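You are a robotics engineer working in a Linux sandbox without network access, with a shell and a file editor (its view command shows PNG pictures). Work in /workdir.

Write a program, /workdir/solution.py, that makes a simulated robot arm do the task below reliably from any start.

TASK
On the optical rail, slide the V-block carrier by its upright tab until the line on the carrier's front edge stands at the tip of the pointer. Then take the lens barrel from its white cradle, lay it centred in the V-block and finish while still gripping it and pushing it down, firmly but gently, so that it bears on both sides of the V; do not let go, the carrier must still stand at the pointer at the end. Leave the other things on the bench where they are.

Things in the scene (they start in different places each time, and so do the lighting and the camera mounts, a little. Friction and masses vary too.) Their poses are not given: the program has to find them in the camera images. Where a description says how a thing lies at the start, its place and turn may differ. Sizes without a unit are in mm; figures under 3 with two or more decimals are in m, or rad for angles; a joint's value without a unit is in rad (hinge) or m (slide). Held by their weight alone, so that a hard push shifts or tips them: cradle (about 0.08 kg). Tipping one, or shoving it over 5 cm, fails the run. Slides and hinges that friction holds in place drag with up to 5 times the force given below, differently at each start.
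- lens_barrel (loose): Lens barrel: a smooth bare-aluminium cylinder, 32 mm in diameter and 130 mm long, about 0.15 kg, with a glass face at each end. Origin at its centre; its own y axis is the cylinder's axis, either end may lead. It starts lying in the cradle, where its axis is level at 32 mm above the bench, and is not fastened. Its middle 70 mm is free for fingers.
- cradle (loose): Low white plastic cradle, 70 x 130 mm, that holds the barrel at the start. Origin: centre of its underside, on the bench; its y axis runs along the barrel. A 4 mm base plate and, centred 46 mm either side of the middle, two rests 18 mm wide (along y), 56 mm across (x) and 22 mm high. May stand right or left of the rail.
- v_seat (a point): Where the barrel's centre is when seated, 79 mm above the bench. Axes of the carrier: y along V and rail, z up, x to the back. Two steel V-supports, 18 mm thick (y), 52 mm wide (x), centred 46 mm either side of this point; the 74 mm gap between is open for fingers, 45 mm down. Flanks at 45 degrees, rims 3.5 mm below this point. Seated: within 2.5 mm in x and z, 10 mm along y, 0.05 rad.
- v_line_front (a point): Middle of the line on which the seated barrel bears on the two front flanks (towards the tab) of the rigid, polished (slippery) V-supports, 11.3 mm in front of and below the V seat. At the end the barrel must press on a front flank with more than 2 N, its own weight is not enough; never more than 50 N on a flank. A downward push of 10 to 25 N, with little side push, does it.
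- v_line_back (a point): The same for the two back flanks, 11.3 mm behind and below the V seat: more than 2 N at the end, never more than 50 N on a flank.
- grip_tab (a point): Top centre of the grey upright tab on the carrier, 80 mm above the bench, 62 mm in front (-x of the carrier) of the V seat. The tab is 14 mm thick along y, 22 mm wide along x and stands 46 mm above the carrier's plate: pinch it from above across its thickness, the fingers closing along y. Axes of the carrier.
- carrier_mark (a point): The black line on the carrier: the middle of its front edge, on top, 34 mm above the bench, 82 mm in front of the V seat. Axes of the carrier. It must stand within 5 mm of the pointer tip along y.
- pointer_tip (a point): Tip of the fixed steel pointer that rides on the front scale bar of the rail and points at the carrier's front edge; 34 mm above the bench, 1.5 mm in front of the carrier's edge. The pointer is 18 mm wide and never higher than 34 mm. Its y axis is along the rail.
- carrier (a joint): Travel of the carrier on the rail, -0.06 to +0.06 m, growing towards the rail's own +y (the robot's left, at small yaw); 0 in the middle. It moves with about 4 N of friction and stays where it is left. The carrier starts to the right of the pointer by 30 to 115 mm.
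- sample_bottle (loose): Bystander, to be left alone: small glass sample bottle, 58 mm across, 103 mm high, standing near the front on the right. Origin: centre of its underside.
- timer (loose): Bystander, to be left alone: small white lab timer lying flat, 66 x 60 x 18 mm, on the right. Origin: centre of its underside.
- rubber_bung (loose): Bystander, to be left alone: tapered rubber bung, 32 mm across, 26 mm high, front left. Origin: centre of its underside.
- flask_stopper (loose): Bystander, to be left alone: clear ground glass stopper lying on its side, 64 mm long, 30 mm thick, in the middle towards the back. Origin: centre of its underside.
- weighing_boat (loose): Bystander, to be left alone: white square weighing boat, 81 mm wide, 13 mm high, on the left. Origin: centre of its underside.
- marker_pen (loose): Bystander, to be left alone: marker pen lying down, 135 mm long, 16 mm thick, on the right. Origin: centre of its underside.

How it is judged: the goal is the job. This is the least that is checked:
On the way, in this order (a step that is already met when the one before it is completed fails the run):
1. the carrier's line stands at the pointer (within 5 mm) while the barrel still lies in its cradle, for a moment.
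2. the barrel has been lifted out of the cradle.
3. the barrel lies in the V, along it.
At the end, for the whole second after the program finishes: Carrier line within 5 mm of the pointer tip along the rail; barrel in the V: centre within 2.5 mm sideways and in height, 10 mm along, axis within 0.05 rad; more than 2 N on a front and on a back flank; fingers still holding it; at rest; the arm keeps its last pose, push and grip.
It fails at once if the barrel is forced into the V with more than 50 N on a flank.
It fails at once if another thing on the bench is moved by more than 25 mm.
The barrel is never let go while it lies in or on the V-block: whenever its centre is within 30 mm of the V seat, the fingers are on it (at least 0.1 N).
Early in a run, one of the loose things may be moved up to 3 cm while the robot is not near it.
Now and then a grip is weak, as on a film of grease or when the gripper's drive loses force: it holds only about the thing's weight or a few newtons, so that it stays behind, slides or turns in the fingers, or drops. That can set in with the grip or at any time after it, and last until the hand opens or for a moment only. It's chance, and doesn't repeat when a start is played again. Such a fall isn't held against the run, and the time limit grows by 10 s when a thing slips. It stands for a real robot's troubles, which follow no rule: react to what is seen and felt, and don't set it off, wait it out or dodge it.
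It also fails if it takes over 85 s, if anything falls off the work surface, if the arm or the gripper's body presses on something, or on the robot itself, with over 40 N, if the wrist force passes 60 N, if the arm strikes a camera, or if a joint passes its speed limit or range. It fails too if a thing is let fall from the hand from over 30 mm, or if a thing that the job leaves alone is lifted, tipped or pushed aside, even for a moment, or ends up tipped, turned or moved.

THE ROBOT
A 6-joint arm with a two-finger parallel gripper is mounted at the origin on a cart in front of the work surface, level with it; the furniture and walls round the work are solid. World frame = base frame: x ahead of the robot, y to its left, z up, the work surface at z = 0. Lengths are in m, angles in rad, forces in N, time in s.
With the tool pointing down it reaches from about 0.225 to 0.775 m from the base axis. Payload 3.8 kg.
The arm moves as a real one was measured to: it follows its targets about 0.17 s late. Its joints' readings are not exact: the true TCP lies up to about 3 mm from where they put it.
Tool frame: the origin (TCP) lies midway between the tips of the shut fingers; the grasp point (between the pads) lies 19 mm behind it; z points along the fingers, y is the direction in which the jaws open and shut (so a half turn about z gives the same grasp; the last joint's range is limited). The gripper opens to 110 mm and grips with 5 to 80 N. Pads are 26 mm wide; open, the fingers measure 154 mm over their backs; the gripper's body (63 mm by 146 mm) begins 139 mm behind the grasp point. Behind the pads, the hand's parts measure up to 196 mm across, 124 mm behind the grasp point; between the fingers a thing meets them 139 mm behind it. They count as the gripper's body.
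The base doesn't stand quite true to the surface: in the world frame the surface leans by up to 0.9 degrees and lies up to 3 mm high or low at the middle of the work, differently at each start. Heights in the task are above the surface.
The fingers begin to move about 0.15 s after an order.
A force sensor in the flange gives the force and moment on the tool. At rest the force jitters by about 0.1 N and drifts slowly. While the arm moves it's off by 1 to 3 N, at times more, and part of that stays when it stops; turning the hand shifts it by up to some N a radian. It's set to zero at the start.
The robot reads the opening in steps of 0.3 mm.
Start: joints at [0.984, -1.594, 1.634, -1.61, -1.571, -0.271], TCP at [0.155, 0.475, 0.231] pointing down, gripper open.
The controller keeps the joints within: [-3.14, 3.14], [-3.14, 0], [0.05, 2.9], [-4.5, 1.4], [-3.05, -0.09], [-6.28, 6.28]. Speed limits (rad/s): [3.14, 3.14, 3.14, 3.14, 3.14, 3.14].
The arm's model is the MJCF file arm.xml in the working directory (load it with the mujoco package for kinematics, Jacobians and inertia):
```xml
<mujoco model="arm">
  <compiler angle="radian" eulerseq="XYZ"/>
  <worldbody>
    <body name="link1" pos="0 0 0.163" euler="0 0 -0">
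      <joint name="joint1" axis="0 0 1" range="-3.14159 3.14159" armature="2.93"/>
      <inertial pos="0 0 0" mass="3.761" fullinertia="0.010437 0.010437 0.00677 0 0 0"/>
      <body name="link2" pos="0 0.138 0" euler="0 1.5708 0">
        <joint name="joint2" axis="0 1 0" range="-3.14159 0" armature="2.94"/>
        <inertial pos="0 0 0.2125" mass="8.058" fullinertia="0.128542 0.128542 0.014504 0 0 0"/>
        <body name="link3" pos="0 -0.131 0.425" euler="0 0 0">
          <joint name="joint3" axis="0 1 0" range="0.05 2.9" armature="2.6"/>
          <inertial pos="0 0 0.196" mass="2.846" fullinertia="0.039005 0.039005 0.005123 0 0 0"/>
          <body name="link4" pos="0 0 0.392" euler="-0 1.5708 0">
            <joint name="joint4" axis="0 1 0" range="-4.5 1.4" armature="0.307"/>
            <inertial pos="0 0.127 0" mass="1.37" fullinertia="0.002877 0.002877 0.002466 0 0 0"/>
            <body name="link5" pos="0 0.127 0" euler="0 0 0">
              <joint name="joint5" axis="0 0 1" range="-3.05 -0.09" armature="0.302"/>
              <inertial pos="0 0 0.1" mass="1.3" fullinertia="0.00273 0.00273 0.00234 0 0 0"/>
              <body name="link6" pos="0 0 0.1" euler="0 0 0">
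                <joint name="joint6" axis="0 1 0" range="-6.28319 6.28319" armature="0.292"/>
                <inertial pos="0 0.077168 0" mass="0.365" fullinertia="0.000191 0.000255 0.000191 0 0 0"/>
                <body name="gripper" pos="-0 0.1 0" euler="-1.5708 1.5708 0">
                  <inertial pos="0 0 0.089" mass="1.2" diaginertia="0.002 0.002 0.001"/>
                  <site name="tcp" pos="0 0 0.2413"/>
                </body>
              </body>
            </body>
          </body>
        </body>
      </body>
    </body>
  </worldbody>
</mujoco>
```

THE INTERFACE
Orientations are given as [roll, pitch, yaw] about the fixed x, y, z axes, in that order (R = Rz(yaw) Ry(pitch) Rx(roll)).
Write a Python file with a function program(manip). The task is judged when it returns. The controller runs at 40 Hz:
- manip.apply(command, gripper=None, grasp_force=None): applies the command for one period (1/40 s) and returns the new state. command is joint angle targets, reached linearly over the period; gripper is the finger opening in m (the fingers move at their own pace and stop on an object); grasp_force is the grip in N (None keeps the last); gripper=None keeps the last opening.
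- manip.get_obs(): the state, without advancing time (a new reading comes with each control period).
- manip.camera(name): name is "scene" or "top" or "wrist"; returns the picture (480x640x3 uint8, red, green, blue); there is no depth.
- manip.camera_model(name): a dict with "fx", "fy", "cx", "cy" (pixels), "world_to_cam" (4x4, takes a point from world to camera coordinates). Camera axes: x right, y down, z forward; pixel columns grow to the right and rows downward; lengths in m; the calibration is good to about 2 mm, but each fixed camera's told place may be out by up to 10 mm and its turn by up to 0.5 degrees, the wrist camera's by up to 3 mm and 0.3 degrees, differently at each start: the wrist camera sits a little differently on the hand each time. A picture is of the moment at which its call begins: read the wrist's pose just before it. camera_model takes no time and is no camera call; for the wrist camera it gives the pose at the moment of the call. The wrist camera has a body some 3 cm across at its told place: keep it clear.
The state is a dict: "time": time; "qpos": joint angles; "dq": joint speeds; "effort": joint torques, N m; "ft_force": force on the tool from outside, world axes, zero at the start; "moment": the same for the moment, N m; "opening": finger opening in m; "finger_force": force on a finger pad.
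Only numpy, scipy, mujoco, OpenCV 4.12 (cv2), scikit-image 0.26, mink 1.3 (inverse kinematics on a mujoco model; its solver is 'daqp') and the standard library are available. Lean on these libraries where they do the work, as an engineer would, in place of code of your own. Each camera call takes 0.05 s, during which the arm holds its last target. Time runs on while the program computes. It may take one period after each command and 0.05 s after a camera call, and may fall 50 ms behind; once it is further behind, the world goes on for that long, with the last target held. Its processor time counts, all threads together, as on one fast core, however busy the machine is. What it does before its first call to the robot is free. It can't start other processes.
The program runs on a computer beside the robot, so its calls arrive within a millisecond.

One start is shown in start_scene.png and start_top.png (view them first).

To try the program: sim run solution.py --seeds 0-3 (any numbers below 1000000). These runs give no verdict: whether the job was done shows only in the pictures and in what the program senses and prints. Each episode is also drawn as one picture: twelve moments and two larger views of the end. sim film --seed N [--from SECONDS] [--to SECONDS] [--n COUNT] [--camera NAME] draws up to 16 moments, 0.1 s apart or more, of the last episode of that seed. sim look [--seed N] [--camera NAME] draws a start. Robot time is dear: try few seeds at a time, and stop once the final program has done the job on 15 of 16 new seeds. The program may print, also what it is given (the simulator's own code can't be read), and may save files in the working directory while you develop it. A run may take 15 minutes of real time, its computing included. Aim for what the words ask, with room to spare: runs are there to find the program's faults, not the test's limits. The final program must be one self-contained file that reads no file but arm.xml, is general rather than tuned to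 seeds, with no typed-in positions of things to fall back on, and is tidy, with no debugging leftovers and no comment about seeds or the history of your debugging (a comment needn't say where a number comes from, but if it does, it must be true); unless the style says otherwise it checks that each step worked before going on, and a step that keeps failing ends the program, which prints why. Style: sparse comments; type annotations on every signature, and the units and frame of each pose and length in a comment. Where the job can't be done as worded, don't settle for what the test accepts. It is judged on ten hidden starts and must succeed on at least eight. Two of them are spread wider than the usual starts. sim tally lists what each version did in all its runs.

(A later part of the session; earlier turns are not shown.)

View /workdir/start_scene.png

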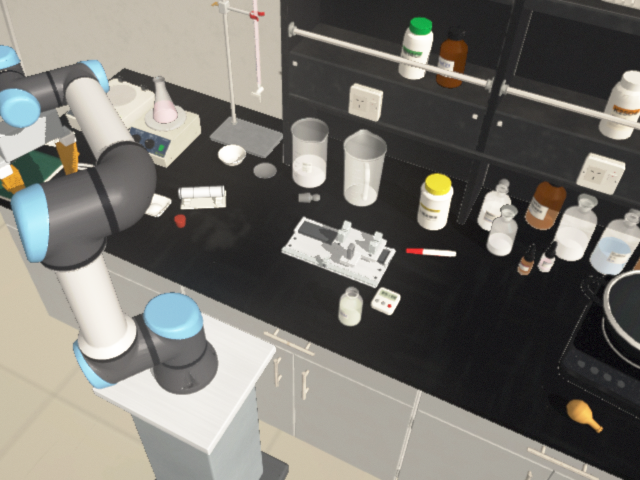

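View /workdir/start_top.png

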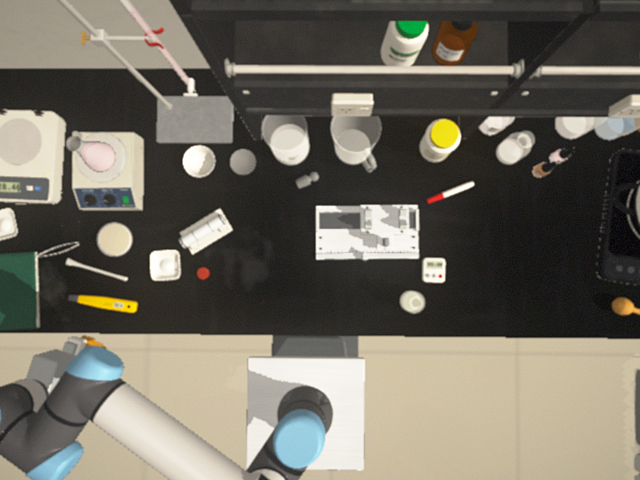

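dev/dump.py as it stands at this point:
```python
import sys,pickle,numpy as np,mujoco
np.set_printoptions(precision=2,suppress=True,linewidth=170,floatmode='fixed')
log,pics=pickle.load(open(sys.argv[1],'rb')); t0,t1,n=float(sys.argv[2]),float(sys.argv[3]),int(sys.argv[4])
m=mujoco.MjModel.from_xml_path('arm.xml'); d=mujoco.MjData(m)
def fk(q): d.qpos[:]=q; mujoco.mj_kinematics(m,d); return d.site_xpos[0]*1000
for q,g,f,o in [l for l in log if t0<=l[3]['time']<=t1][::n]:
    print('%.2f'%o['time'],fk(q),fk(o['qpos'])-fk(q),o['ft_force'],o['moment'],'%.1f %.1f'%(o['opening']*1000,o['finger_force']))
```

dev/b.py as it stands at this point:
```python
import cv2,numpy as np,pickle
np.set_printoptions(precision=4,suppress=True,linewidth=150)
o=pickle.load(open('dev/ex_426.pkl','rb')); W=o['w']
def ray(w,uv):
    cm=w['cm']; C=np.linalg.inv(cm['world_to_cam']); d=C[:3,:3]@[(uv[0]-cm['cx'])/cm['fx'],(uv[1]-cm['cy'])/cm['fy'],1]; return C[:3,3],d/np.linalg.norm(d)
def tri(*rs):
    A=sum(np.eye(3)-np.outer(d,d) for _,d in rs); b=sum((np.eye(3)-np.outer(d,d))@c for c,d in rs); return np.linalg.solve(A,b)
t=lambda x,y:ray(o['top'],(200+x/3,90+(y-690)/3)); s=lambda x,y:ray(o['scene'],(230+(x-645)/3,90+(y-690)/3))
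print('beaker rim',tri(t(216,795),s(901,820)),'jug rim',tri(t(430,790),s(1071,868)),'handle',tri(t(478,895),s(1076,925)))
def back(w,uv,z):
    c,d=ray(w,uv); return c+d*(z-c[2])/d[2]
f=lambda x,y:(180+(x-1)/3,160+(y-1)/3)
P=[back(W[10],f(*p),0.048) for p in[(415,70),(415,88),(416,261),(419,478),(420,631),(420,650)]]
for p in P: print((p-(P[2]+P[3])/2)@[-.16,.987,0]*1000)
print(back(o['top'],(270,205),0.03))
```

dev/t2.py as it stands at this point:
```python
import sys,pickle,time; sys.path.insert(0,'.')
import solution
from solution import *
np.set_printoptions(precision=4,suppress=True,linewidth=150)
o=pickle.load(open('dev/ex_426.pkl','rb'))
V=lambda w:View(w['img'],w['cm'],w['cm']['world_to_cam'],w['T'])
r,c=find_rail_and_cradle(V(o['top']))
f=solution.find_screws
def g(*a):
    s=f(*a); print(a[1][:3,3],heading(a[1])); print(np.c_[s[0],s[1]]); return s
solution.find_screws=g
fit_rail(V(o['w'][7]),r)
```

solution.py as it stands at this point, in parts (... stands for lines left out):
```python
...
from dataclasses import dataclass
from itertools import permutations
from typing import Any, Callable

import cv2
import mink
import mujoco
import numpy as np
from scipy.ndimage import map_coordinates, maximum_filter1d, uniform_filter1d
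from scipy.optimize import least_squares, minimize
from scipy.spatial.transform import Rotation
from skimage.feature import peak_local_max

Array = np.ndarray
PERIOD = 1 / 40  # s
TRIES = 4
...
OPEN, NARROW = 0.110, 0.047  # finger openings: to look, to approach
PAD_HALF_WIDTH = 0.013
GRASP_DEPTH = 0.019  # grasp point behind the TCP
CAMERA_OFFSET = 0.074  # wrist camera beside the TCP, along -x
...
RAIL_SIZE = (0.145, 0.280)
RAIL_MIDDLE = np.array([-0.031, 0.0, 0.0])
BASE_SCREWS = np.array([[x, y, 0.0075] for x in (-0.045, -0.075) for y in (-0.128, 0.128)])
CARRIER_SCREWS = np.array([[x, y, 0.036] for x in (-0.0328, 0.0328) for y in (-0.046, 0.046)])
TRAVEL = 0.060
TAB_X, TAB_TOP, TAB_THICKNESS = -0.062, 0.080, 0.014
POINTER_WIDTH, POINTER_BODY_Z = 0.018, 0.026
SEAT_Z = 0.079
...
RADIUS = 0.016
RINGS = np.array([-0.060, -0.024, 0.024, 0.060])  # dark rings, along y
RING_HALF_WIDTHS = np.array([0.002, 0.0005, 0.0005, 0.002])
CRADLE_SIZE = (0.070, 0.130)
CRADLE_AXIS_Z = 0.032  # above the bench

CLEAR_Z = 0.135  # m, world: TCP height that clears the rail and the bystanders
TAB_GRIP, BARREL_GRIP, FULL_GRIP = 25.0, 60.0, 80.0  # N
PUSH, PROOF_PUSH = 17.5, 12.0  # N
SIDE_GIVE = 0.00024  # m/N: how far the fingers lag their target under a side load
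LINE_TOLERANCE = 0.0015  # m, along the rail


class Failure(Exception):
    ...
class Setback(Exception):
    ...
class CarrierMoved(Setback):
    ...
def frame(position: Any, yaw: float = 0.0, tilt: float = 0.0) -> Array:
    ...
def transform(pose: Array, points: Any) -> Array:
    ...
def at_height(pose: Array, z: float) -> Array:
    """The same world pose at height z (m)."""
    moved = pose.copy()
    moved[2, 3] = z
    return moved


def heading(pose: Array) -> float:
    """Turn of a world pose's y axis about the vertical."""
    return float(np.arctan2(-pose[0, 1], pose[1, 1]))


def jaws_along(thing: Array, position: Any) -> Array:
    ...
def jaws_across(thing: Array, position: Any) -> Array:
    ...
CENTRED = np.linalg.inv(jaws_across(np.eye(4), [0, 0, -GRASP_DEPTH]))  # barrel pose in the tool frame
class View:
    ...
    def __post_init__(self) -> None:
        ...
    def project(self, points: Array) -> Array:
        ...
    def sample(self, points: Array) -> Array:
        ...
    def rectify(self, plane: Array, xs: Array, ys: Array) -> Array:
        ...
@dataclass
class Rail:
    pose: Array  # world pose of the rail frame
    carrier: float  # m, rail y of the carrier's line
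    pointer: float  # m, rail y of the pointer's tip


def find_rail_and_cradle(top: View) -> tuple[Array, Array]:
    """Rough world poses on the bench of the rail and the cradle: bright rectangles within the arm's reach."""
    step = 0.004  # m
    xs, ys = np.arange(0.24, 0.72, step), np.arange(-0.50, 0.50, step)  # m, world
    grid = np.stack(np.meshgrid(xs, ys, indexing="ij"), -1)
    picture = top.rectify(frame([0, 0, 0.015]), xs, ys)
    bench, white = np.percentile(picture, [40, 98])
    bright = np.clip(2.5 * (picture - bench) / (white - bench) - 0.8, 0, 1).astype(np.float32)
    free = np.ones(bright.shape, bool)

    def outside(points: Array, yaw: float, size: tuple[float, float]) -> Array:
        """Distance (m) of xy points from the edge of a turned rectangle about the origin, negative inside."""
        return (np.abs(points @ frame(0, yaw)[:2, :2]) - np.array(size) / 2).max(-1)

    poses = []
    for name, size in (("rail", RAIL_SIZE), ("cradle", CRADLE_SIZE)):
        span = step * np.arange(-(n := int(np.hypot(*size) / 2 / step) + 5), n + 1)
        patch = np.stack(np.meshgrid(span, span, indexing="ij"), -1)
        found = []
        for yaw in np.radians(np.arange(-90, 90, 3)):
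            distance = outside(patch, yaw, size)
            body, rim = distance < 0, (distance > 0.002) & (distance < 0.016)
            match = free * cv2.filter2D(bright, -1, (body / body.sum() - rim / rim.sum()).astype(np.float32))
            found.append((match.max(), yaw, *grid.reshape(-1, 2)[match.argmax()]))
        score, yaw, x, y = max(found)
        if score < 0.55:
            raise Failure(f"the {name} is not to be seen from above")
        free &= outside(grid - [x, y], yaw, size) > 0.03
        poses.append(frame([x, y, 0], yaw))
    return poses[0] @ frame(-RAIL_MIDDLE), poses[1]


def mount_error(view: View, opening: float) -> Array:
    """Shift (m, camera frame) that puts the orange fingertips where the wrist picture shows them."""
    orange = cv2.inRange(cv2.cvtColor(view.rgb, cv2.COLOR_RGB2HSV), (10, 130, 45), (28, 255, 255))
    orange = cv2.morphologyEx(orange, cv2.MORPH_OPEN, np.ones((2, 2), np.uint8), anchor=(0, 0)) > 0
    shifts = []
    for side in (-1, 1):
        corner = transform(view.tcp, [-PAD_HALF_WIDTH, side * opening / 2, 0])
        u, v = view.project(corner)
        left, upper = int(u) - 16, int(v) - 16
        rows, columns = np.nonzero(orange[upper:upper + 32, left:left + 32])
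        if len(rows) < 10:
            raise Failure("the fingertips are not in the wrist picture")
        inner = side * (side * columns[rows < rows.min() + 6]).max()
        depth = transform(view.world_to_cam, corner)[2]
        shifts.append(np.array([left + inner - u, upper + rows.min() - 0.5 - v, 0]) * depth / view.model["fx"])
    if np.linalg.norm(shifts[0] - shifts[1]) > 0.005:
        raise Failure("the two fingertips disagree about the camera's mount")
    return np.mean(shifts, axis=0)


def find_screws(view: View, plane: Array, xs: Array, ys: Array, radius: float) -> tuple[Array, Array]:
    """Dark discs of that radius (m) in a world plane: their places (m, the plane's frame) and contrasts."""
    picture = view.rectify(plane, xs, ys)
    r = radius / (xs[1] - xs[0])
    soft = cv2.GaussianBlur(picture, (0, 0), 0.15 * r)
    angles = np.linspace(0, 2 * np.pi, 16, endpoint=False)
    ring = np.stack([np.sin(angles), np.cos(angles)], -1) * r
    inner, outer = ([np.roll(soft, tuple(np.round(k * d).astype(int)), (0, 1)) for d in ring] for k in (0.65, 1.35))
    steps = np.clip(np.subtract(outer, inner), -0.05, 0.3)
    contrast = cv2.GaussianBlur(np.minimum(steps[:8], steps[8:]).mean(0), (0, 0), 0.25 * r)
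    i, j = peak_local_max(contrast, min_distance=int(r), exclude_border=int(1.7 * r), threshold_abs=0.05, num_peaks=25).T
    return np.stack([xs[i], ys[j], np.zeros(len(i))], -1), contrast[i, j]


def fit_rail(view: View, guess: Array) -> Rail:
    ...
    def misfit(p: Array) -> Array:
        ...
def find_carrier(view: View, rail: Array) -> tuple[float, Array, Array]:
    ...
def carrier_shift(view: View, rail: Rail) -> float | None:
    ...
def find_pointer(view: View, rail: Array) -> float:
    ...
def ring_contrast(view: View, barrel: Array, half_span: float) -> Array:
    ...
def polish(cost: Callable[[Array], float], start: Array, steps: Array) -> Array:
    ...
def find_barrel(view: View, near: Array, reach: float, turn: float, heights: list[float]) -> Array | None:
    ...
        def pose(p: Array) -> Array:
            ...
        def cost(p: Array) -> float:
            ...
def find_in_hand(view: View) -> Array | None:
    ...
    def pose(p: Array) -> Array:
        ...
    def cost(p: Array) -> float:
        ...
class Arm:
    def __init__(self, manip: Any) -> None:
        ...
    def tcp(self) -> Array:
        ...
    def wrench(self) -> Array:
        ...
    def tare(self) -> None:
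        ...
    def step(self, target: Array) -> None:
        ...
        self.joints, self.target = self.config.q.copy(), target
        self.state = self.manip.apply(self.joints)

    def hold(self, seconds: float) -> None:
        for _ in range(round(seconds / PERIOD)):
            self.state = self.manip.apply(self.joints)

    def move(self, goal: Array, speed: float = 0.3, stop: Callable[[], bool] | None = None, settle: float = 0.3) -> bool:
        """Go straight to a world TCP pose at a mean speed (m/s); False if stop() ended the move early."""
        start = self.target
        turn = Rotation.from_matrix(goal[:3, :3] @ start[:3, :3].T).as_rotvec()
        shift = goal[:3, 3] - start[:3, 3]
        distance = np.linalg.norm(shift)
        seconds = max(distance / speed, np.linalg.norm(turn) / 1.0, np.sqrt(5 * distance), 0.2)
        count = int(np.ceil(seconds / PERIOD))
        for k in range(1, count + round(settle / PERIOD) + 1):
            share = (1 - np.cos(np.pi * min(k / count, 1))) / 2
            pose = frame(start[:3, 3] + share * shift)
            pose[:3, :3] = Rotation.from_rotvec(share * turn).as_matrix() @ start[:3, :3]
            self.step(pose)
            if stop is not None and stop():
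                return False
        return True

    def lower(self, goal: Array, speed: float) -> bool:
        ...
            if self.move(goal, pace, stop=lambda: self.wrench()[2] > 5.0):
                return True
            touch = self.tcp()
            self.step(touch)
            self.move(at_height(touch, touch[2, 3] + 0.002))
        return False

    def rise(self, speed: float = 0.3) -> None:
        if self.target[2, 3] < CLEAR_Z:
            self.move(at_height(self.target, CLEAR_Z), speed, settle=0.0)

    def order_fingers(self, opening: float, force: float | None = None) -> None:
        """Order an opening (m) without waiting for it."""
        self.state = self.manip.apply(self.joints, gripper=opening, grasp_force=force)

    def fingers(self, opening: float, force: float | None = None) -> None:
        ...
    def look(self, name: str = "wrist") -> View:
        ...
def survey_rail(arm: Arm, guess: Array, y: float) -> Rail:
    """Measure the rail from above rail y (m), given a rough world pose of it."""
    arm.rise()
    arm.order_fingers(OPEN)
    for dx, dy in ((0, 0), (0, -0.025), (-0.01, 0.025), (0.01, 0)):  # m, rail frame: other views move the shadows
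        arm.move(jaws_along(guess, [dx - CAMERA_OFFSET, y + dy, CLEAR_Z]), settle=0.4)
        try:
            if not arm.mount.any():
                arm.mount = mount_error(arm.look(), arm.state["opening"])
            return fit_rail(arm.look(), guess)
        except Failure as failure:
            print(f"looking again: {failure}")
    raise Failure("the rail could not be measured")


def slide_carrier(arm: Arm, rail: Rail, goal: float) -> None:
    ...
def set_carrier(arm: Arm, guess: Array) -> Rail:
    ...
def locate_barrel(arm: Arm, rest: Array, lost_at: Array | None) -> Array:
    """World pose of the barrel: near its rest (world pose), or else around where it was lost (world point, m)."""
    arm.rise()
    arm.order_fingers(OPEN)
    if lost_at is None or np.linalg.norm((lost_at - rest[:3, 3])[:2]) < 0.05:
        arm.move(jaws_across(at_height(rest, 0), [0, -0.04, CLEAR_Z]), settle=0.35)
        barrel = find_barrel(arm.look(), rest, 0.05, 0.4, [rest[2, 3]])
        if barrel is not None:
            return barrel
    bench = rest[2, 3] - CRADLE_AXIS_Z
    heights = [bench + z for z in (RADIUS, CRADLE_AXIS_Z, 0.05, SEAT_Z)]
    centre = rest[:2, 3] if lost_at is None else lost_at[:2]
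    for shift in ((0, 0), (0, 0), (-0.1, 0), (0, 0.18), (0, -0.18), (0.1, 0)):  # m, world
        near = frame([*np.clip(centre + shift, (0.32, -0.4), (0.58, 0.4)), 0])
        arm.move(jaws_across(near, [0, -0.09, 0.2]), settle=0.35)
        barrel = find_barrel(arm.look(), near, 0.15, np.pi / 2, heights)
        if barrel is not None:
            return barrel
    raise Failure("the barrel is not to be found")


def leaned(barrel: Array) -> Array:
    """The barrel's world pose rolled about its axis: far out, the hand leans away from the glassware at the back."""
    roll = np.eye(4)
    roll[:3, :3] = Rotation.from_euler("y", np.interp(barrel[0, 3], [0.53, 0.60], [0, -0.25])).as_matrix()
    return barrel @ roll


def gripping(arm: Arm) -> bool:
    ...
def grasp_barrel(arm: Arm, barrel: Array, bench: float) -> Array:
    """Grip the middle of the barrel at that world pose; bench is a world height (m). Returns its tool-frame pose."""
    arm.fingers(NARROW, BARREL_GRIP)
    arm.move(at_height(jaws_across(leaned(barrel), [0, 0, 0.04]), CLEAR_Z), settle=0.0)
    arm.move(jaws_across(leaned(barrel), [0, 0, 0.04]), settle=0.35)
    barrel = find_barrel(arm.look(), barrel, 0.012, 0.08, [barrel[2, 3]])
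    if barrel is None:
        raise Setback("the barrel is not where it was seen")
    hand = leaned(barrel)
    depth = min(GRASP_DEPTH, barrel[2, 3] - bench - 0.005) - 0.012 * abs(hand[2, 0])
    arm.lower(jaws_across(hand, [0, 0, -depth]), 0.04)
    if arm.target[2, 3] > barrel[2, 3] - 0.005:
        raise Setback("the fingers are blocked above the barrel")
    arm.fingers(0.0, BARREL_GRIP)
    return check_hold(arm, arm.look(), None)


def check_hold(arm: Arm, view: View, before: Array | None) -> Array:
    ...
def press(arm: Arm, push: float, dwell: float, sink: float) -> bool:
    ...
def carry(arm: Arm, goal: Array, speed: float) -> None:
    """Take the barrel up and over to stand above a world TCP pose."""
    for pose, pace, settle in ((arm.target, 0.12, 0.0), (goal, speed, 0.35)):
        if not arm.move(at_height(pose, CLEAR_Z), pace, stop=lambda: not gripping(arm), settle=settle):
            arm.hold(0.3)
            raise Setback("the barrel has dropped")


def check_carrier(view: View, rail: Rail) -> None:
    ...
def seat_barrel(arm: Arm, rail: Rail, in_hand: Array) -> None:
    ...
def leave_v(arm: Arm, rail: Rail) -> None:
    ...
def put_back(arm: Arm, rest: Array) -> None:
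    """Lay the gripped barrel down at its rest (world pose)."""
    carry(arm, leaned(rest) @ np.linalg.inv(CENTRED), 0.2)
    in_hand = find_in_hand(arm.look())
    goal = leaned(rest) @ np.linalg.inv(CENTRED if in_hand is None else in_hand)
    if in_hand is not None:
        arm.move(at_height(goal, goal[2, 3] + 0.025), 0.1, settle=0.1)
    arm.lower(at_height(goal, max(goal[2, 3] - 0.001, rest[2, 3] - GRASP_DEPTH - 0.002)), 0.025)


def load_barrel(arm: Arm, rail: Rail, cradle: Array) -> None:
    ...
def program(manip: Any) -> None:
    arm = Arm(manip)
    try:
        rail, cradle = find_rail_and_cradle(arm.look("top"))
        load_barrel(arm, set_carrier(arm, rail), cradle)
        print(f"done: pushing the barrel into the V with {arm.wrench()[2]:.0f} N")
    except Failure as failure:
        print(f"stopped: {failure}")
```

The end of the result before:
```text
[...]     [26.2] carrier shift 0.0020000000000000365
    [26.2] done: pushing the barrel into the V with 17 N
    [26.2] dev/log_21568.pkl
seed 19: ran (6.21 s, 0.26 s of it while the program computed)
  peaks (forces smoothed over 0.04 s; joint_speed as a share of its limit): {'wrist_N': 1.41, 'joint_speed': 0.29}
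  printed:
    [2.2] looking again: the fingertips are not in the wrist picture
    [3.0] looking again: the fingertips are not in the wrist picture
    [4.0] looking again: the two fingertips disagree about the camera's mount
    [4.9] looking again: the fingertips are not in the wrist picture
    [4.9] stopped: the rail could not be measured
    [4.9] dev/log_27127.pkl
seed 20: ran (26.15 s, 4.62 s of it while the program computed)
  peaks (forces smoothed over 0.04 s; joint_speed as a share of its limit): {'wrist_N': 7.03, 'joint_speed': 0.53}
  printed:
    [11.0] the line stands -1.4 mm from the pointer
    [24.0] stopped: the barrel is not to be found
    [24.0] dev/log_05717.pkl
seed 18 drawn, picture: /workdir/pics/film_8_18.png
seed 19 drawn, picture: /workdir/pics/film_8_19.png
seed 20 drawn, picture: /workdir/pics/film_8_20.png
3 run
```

```bash
cd /workdir; python3 dev/dump.py dev/log_27194.pkl 10.4 12.6 4; python3 -c "
import pickle,cv2,numpy as np
L=lambda n:pickle.load(open('dev/log_%s.pkl'%n,'rb'))[1]
a=L('27127'); b=L('05717'); c=L('27194')
im=[x[1][...,::-1] for x in (a[1],a[3],b[4],b[5],b[0],c[-1])]
cv2.imwrite('m.png',np.vstack([np.hstack(im[i:i+2]) for i in (0,2,4)]))"
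```

View /workdir/m.png

View /workdir/pics/film_5_14.png

```text
10.42 [360.16 302.44 131.22] [0.28 0.14 0.11] [-0.16  0.35 -0.15] [-0.01  0.01 -0.01] 109.8 0.0
10.52 [360.16 302.44 131.22] [0.08 0.04 0.03] [-0.19  0.47 -0.19] [-0.01  0.00 -0.01] 110.1 0.0
10.67 [360.16 302.44 132.39] [ 0.00  0.01 -1.14] [-0.36  0.70 -0.27] [-0.01  0.00 -0.00] 110.1 0.0
10.77 [360.16 302.44 134.86] [-0.05 -0.03 -2.88] [-0.15  0.99 -0.81] [-0.01  0.01  0.00] 110.1 0.0
10.87 [360.66 301.55 135.00] [-0.49  0.89 -1.35] [-0.44  0.94 -0.48] [-0.01  0.01 -0.00] 110.1 0.0
10.97 [364.68 294.42 135.00] [-4.04  7.22 -0.42] [-0.56  2.28 -0.06] [ 0.09  0.06 -0.00] 110.1 0.0
11.07 [372.59 280.39 135.00] [-9.32 16.60 -0.12] [-0.02  2.06  0.85] [ 0.15  0.09 -0.01] 110.1 0.0
11.17 [384.14 259.90 135.00] [-14.84  26.58  -0.02] [-0.91  1.30  0.82] [ 0.16  0.11 -0.01] 110.1 0.0
11.27 [398.97 233.58 135.00] [-19.98  36.10   0.01] [-0.40  1.48 -0.22] [ 0.15  0.09 -0.00] 110.1 0.0
11.37 [416.62 202.26 135.00] [-24.48  44.66   0.03] [-1.24  2.57  0.94] [ 0.13  0.08 -0.00] 110.1 0.0
11.47 [436.54 166.91 135.00] [-28.18  51.91   0.04] [-1.37  1.86 -0.62] [0.10 0.07 0.00] 110.1 0.0
11.57 [458.11 128.64 135.00] [-30.98  57.61   0.04] [0.59 1.29 0.07] [0.08 0.06 0.01] 110.1 0.0
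11.67 [480.65  88.65 135.00] [-32.84  61.54   0.11] [-0.75  1.65  1.12] [ 0.06  0.04 -0.00] 110.1 0.0
11.77 [503.45  48.19 135.00] [-33.70  63.52   0.20] [-0.20 -0.19 -1.32] [0.02 0.03 0.00] 110.1 0.0
11.87 [525.81   8.52 135.00] [-33.58  63.49   0.29] [-0.90  2.89 -0.48] [-0.01 -0.02  0.01] 110.1 0.0
11.97 [547.03 -29.13 135.00] [-32.44  61.40   0.39] [0.97 0.51 0.44] [-0.06 -0.02  0.02] 110.1 0.0
12.07 [566.44 -63.57 135.00] [-30.32  57.30   0.46] [-1.72 -1.04 -0.39] [-0.08 -0.04  0.01] 110.1 0.0
12.17 [583.44 -93.73 135.00] [-27.28  51.38   0.46] [-0.61  1.03 -0.82] [-0.12 -0.04  0.01] 110.1 0.0
12.27 [ 597.49 -118.66  135.00] [-23.38  43.81   0.41] [0.47 0.59 0.11] [-0.14 -0.06  0.01] 110.1 0.0
12.37 [ 608.16 -137.59  135.00] [-18.75  34.91   0.30] [1.04 0.38 0.44] [-0.16 -0.08  0.01] 110.1 0.0
12.47 [ 615.11 -149.93  135.00] [-16.62  28.36  -0.37] [-52.05  27.51  20.65] [ 8.08 13.44  2.29] 100.1 27.8
```

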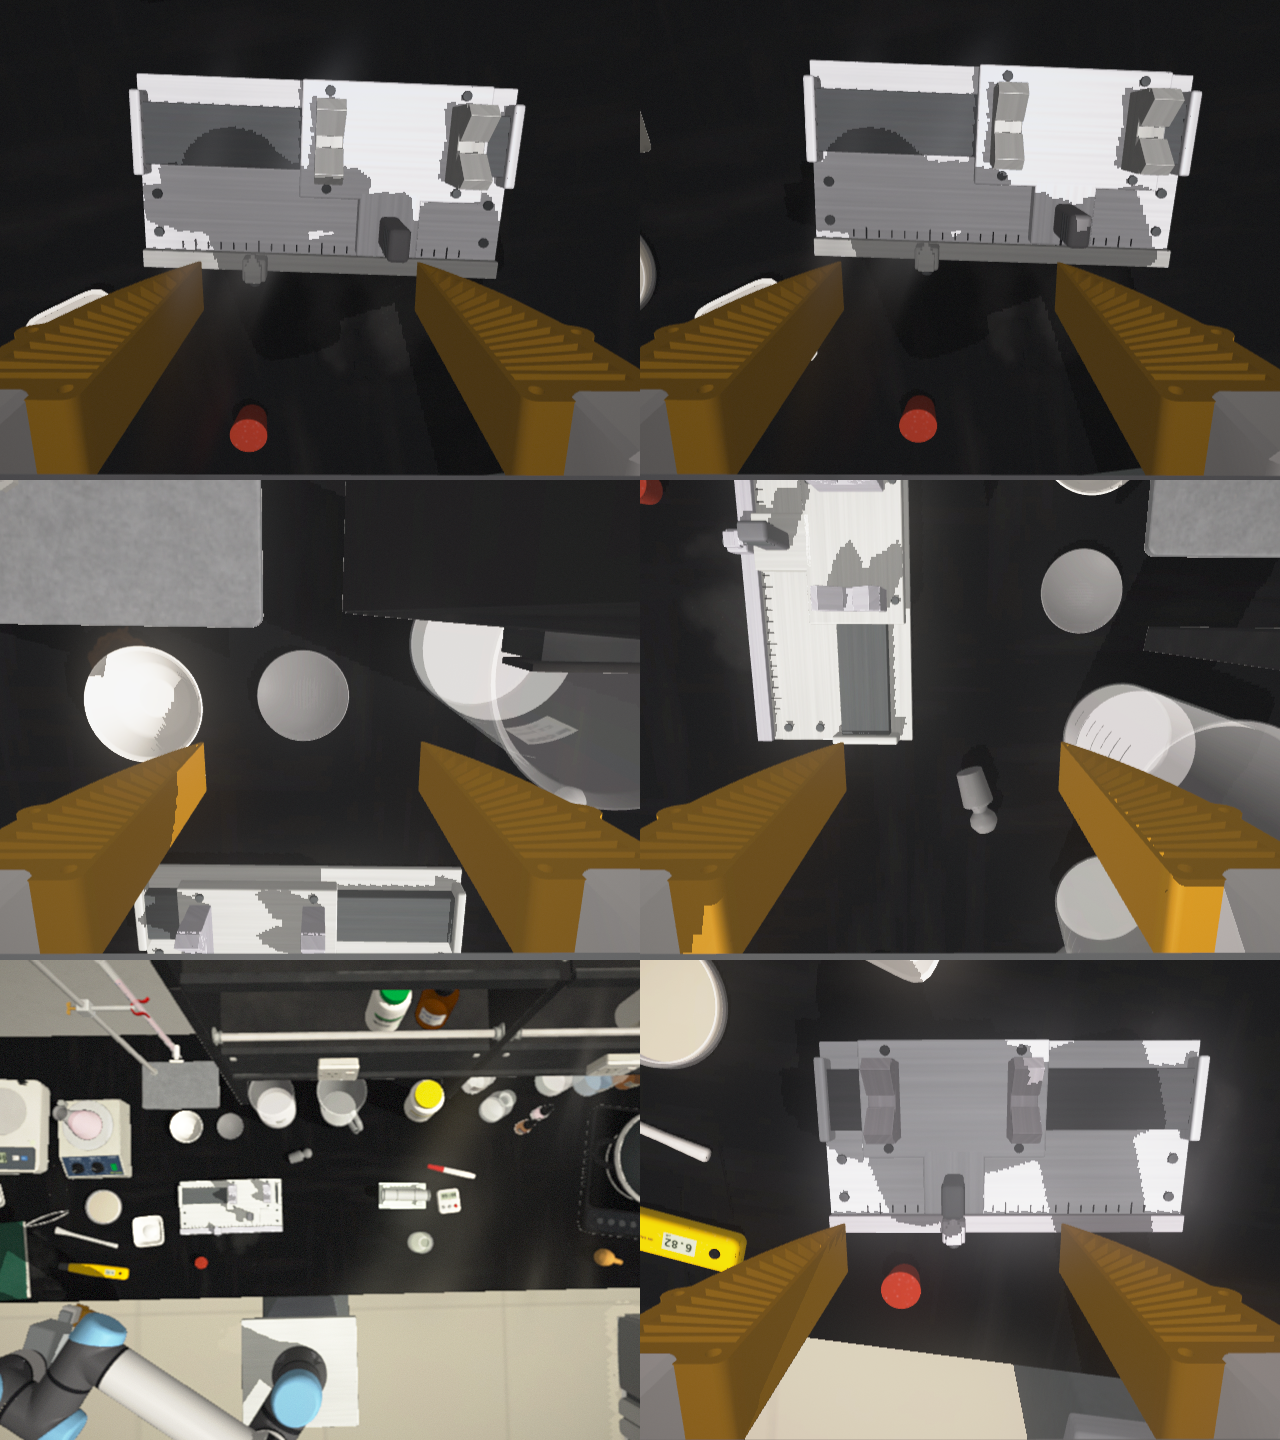

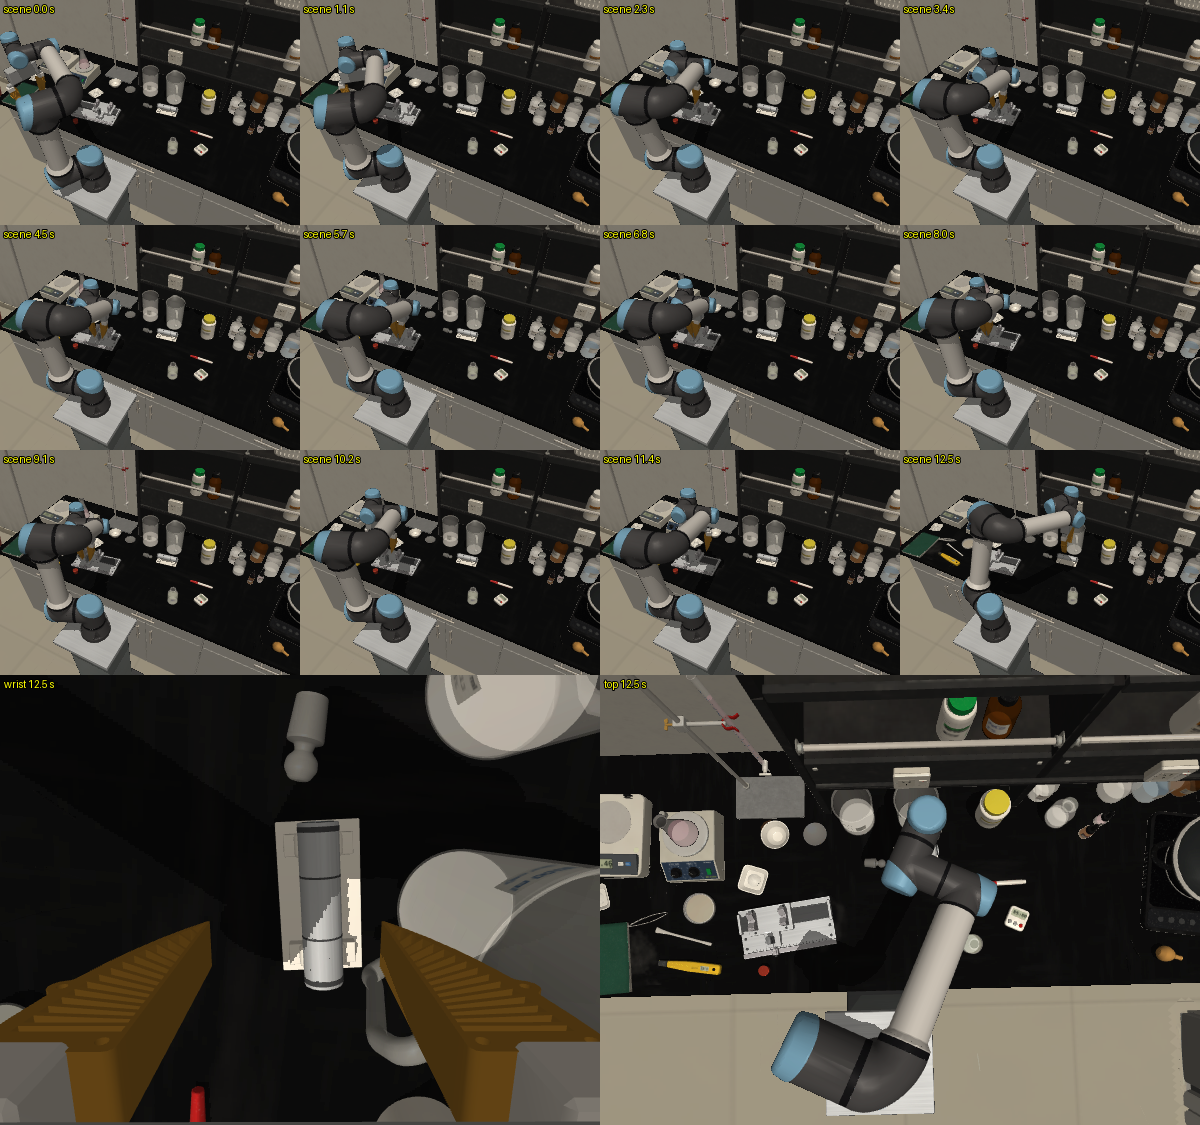

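```bash
cd /workdir; cat > dev/b.py <<'E'
import cv2,numpy as np,pickle
np.set_printoptions(precision=4,suppress=True,linewidth=150)
p=pickle.load(open('dev/log_21178.pkl','rb'))[1]
def ray(cm,uv):
    C=np.linalg.inv(cm['world_to_cam']); d=C[:3,:3]@[(uv[0]-cm['cx'])/cm['fx'],(uv[1]-cm['cy'])/cm['fy'],1]; return C[:3,3],d/np.linalg.norm(d)
def tri(*rs):
    A=sum(np.eye(3)-np.outer(d,d) for _,d in rs); b=sum((np.eye(3)-np.outer(d,d))@c for c,d in rs); return np.linalg.solve(A,b)
print('lower handle corner',tri(ray(p[-2][2],(496,218)),ray(p[-1][2],(557,240))))
print('upper', tri(ray(p[-2][2],(545,258)),ray(p[0][2],(358,157))))
for n in('27127',):
    q=pickle.load(open('dev/log_%s.pkl'%n,'rb'))[1]; im=q[1][1].astype(int)
    print(im[260:272,196:204].reshape(12,-1))
cv2.imwrite('m.png',np.hstack([cv2.resize(p[0][1][90:190,300:400,::-1],None,fx=6,fy=6),cv2.resize(p[-2][1][60:330,370:640,::-1],(600,600))]))
E
python3 dev/b.py
for s in $(seq 100 159); do f=$(sim look --seed $s --camera top | sed 's/picture: //'); cp $f dev/top_$s.png; done; i=10; for f in $(cat dev/l.txt); do cp $f dev/top_0$i.png; i=$((i+1)); done; ls dev/top_* | wc -l
```

View /workdir/m.png

```text
lower handle corner [ 0.659  -0.1685  0.07  ]
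upper [ 0.681  -0.1752  0.1142]
[[180 177 174 180 178 175 174 170 165 174 171 165 175 171 166 181 179 175 182 181 177 183 181 177]
 [167 162 156 158 153 149 141 132 121 140 132 121 141 132 121 173 169 164 180 178 175 182 179 176]
 [125 113  98  95  78  61  94  78  60  93  76  57  92  74  56 151 142 130 184 181 178 185 182 179]
 [ 94  78  61  94  77  59  93  75  57  92  75  58  87  71  55 133 122 107 184 182 178 187 184 181]
 [ 95  79  61  94  77  59  92  76  57  87  72  57  86  71  55 131 121 105 182 181 177 184 182 179]
 [ 93  77  60  92  76  59  89  74  58  87  72  56  86  71  55 131 120 105 183 180 176 184 182 178]
 [ 93  77  59  89  74  58  86  72  57  85  70  55  85  70  55 131 120 105 182 179 176 183 180 177]
 [ 90  74  58  86  72  57  86  72  57  86  71  56  85  70  54 122 111  95 181 178 176 182 179 176]
 [ 87  72  57  87  72  57  85  71  55  85  71  55  84  68  53  97  84  66 152 149 147 155 153 150]
 [ 86  71  57  86  72  57  86  71  56  85  69  54  84  69  52  74  64  52  54  51  51  61  59  59]
 [ 86  72  57  86  71  56  85  70  55  85  70  54  84  68  52  74  63  50  54  53  52  52  50  50]
 [ 85  71  56  85  71  55  85  70  54  85  71  55  84  68  52  77  64  49  53  52  51  50  49  48]]
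72
```

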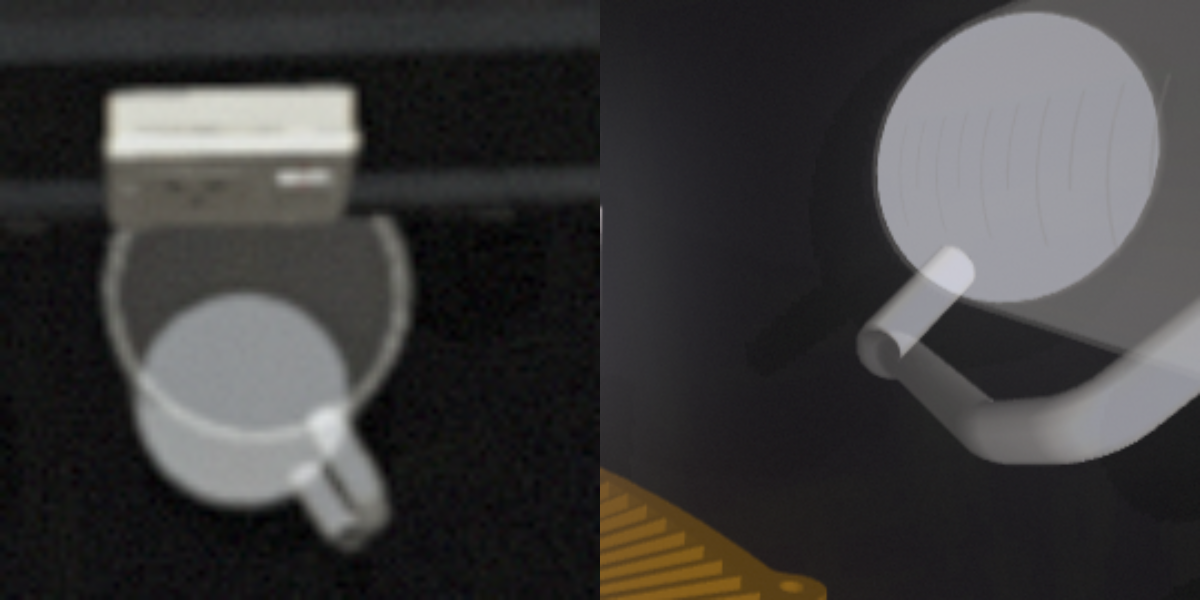

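```bash
cd /workdir; python3 - <<'E'
s=open('solution.py').read()
old=s[s.index("def find_rail_and_cradle("):s.index("def find_screws(")]
s=s.replace(old,'''def find_rail_and_cradle(top: View) -> tuple[Array, Array]:
    """Rough world poses on the bench of the rail and the cradle: bright rectangles within the arm's reach."""
    step = 0.004  # m
    xs, ys = np.arange(0.2, 0.8, step), np.arange(-0.56, 0.56, step)  # m, world
    grid = np.stack(np.meshgrid(xs, ys, indexing="ij"), -1)
    picture = top.rectify(frame([0, 0, 0.015]), xs, ys)
    bench, white = np.percentile(picture, [30, 98])
    bright = np.interp((picture - bench) / (white - bench), [0.35, 0.65], [0, 1]).astype(np.float32)
    free = (grid[..., 0] > 0.28) & (grid[..., 0] < REACH_X) & (np.abs(grid[..., 1]) < 0.45)

    def outside(points: Array, yaw: float, size: tuple[float, float]) -> Array:
        """Distance (m) of xy points from the edge of a turned rectangle about the origin, negative inside."""
        return (np.abs(points @ frame(0, yaw)[:2, :2]) - np.array(size) / 2).max(-1)

    poses = []
    for name, size in (("rail", RAIL_SIZE), ("cradle", CRADLE_SIZE)):
        half = int(np.hypot(*size) / 2 / step) + 5
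        span = step * np.arange(-half, half + 1)
        patch = np.stack(np.meshgrid(span, span, indexing="ij"), -1)
        found = []
        for yaw in np.radians(np.arange(-75, 76, 3)):
            distance = outside(patch, yaw, size)
            body, core, rim = distance < 0, distance < -0.004, (distance > 0.004) & (distance < 0.014)
            kernel = body / body.sum() + 2 * core / core.sum() - rim / rim.sum()
            match = free * (cv2.filter2D(bright, -1, kernel.astype(np.float32)) - 2)
            found.append((match.max(), yaw, *grid.reshape(-1, 2)[match.argmax()]))
        score, yaw, x, y = max(found)
        if score < 0.4:
            raise Failure(f"the {name} is not to be seen from above")
        free &= outside(grid - [x, y], yaw, size) > 0.03
        poses.append(frame([x, y, 0], yaw))
    return poses[0] @ frame(-RAIL_MIDDLE), poses[1]


def mount_error(view: View, opening: float) -> Array | None:
    """Shift (m, camera frame) that puts the orange fingertips where the wrist picture shows them."""
    red, green, blue = view.rgb.astype(float).transpose(2, 0, 1)
    orange = (red - blue > 0.14 * (red + blue + 20)) & (green - blue > 0.25 * (red - blue)) & (red > green)
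    shifts = []
    for side in (-1, 1):
        corner = transform(view.tcp, [-PAD_HALF_WIDTH, side * opening / 2, 0])
        u, v = view.project(corner)
        left, upper = int(u) - 16, int(v) - 16
        patch = orange[upper:upper + 32, left:left + 32]
        rows, columns = np.nonzero(binary_opening(patch, np.ones((2, 2))))
        if len(rows) < 10:
            return None
        inner = side * (side * columns[rows < rows.min() + 6]).max()
        depth = transform(view.world_to_cam, corner)[2]
        shifts.append(np.array([left + inner + side / 2 - u, upper + rows.min() - 1 - v, 0]) * depth / view.model["fx"])
    return np.mean(shifts, axis=0) if np.linalg.norm(shifts[0] - shifts[1]) < 0.004 else None


''')
s=s.replace("import map_coordinates,","import binary_opening, map_coordinates,")
s=s.replace('''        try:
            if not arm.mount.any():
                arm.mount = mount_error(arm.look(), arm.state["opening"])
            return''','''        shift = mount_error(arm.look(), arm.state["opening"])
        if shift is not None:
            arm.mount = arm.mount + shift
        try:
            return''')
s=s.replace("TAB_GRIP, BARREL_GRIP, FULL","OPEN_HAND_X, REACH_X = 0.53, 0.66  # m, world: farthest TCP with the hand wide open, and farthest thing to go for\nTAB_GRIP, BARREL_GRIP, FULL")
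s=s.replace('''def heading(''','''def withdrawn(tcp: Array) -> Array:
    """The world TCP pose moved back along the fingers to the clear height."""
    return tcp @ frame([0, 0, (CLEAR_Z - tcp[2, 3]) / tcp[2, 2]])


def heading(''')
s=s.replace('''    def rise(self, speed: float = 0.3) -> None:
        if self.target[2, 3] < CLEAR_Z:
            self.move(at_height(self.target, CLEAR_Z), speed, settle=0.0)
''','''    def rise(self) -> None:
        if self.target[2, 3] < CLEAR_Z - 0.001:
            self.move(withdrawn(self.target), settle=0.0)
''')
s=s.replace('''        arm.move(jaws_across(at_height(rest, 0), [0, -0.04, CLEAR_Z]), settle=0.35)
''','''        lookout = jaws_across(at_height(rest, 0), [0, -0.055, CLEAR_Z])
        lookout[0, 3] = min(lookout[0, 3], OPEN_HAND_X)
        arm.move(lookout, settle=0.35)
''')
s=s.replace("((0, 0), (0, 0), (-0.1, 0), (0, 0.18), (0, -0.18), (0.1, 0))","((0, 0), (-0.1, 0), (0, 0.18), (0, -0.18), (0.1, 0))")
s=s.replace("(0.32, -0.4), (0.58, 0.4))","(0.32, -0.35), (OPEN_HAND_X, 0.35))")
s=s.replace("[0.53, 0.60], [0, -0.25]","[OPEN_HAND_X, 0.61], [0, -0.4]")
s=s.replace('''    arm.fingers(NARROW, BARREL_GRIP)
    arm.move(at_height(jaws_across(leaned(barrel), [0, 0, 0.04]), CLEAR_Z), settle=0.0)
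    arm.move(jaws_across(leaned(barrel), [0, 0, 0.04]), settle=0.35)
''','''    if barrel[0, 3] > REACH_X:
        raise Failure("the barrel lies out of reach, among the glassware")
    arm.fingers(NARROW, BARREL_GRIP)
    hover = jaws_across(leaned(barrel), [0, 0, 0.04])
    arm.move(withdrawn(hover), settle=0.0)
    arm.move(hover, settle=0.35)
''')
s=s.replace("arm.move(at_height(pose, CLEAR_Z), pace,","arm.move(withdrawn(pose), pace,")
s=s.replace("arm.move(at_height(goal, goal[2, 3] + 0.025), 0.1, settle=0.1)","arm.move(goal @ frame([0, 0, -0.025]), 0.1, settle=0.1)")
s=s.replace("np.linalg.norm(turn) / 1.0, np.sqrt","np.linalg.norm(turn) / 0.9, np.sqrt").replace("speed: float = 0.3, stop","speed: float = 0.25, stop")
open('solution.py','w').write(s)
E
cat > dev/t3.py <<'E'
import sys,pickle,glob; sys.path.insert(0,'.')
import solution
from solution import *
np.set_printoptions(precision=2,suppress=True,linewidth=150)
cm=pickle.load(open('dev/ex_426.pkl','rb'))['top']['cm']
src=open('solution.py').read().replace("        if score < 0.4:","        S.append(score); S.append(max(f[0] for f in found if np.hypot(f[2]-x,f[3]-y)>0.04) if any(np.hypot(f[2]-x,f[3]-y)>0.04 for f in found) else 0)\n        if score < -9:")
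G={'S':[],'__name__':'solution'}; exec(src,G)
ims=[];P=[]
for f in sorted(glob.glob('dev/top_*.png')):
    im=cv2.imread(f); v=View(im[...,::-1].copy(),cm,cm['world_to_cam'],None)
    r,c=G['find_rail_and_cradle'](v); r=r@frame(RAIL_MIDDLE); P.append([*r[:2,3],heading(r),*c[:2,3],heading(c)])
    for p,sz in((r,RAIL_SIZE),(c,CRADLE_SIZE)):
        cv2.polylines(im,[v.project(transform(p,np.array([[1,1,0],[1,-1,0],[-1,-1,0],[-1,1,0]])*[*sz,0]/2+[0,0,.015])).round().astype('i4')],True,(0,255,0))
    t=cv2.resize(im[120:330,120:500],None,fx=.6,fy=.6,interpolation=cv2.INTER_AREA); cv2.putText(t,f[8:11],(0,120),0,.5,(0,255,255)); ims.append(t)
cv2.imwrite('m.png',np.vstack([np.hstack(ims[i:i+6]) for i in range(0,72,6)]))
S=np.array(G['S']).reshape(-1,4); print(S.min(0),S.max(0),(S[:,2]-S[:,3]).min()); P=np.array(P); print(P.min(0),P.max(0))
a=Arm.__new__(Arm); a.config=mink.Configuration(mujoco.MjModel.from_xml_path('arm.xml'))
for f in sorted(glob.glob('dev/log_*.pkl')):
    out=[]
    for n,im,cm,o in pickle.load(open(f,'rb'))[1]:
        if n=='wrist' and o['opening']>.105:
            a.state=o; m=mount_error(View(im,cm,cm['world_to_cam'],a.tcp()),o['opening']); out.append(None if m is None else m[:2]*1000)
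    print(f,*out[:7])
E
python3 dev/t3.py
```

View /workdir/m.png

```text
[ 0.69 -0.    0.92 -0.  ] [ 1.  -0.   1.   0.3] 0.68345785
[ 0.36 -0.29 -0.21  0.38 -0.31 -0.73] [0.54 0.28 0.21 0.58 0.33 0.94]
dev/log_05717.pkl [0.18 0.34] [0.18 0.34] [0.44 0.33] [0.18 0.09] [0.19 0.34] [0.18 0.33] [0.18 0.07]
dev/log_21178.pkl [ 0.45 -1.43] [ 0.43 -1.43] [ 0.18 -1.18] [ 0.44 -1.69]
dev/log_21568.pkl [0.94 2.11] [0.94 2.12] [0.94 2.11] [0.69 1.85]
dev/log_27127.pkl [-1.34  0.34] [-1.34  0.35] [-1.34  0.1 ] [-1.33  0.34]
dev/log_27194.pkl [0.94 1.1 ] [0.95 1.1 ] [0.7  1.36]
dev/log_50576.pkl [0.93 2.11] [0.95 2.11] [0.94 1.86] [0.93 2.11] [0.95 2.11] [0.95 2.11]
```

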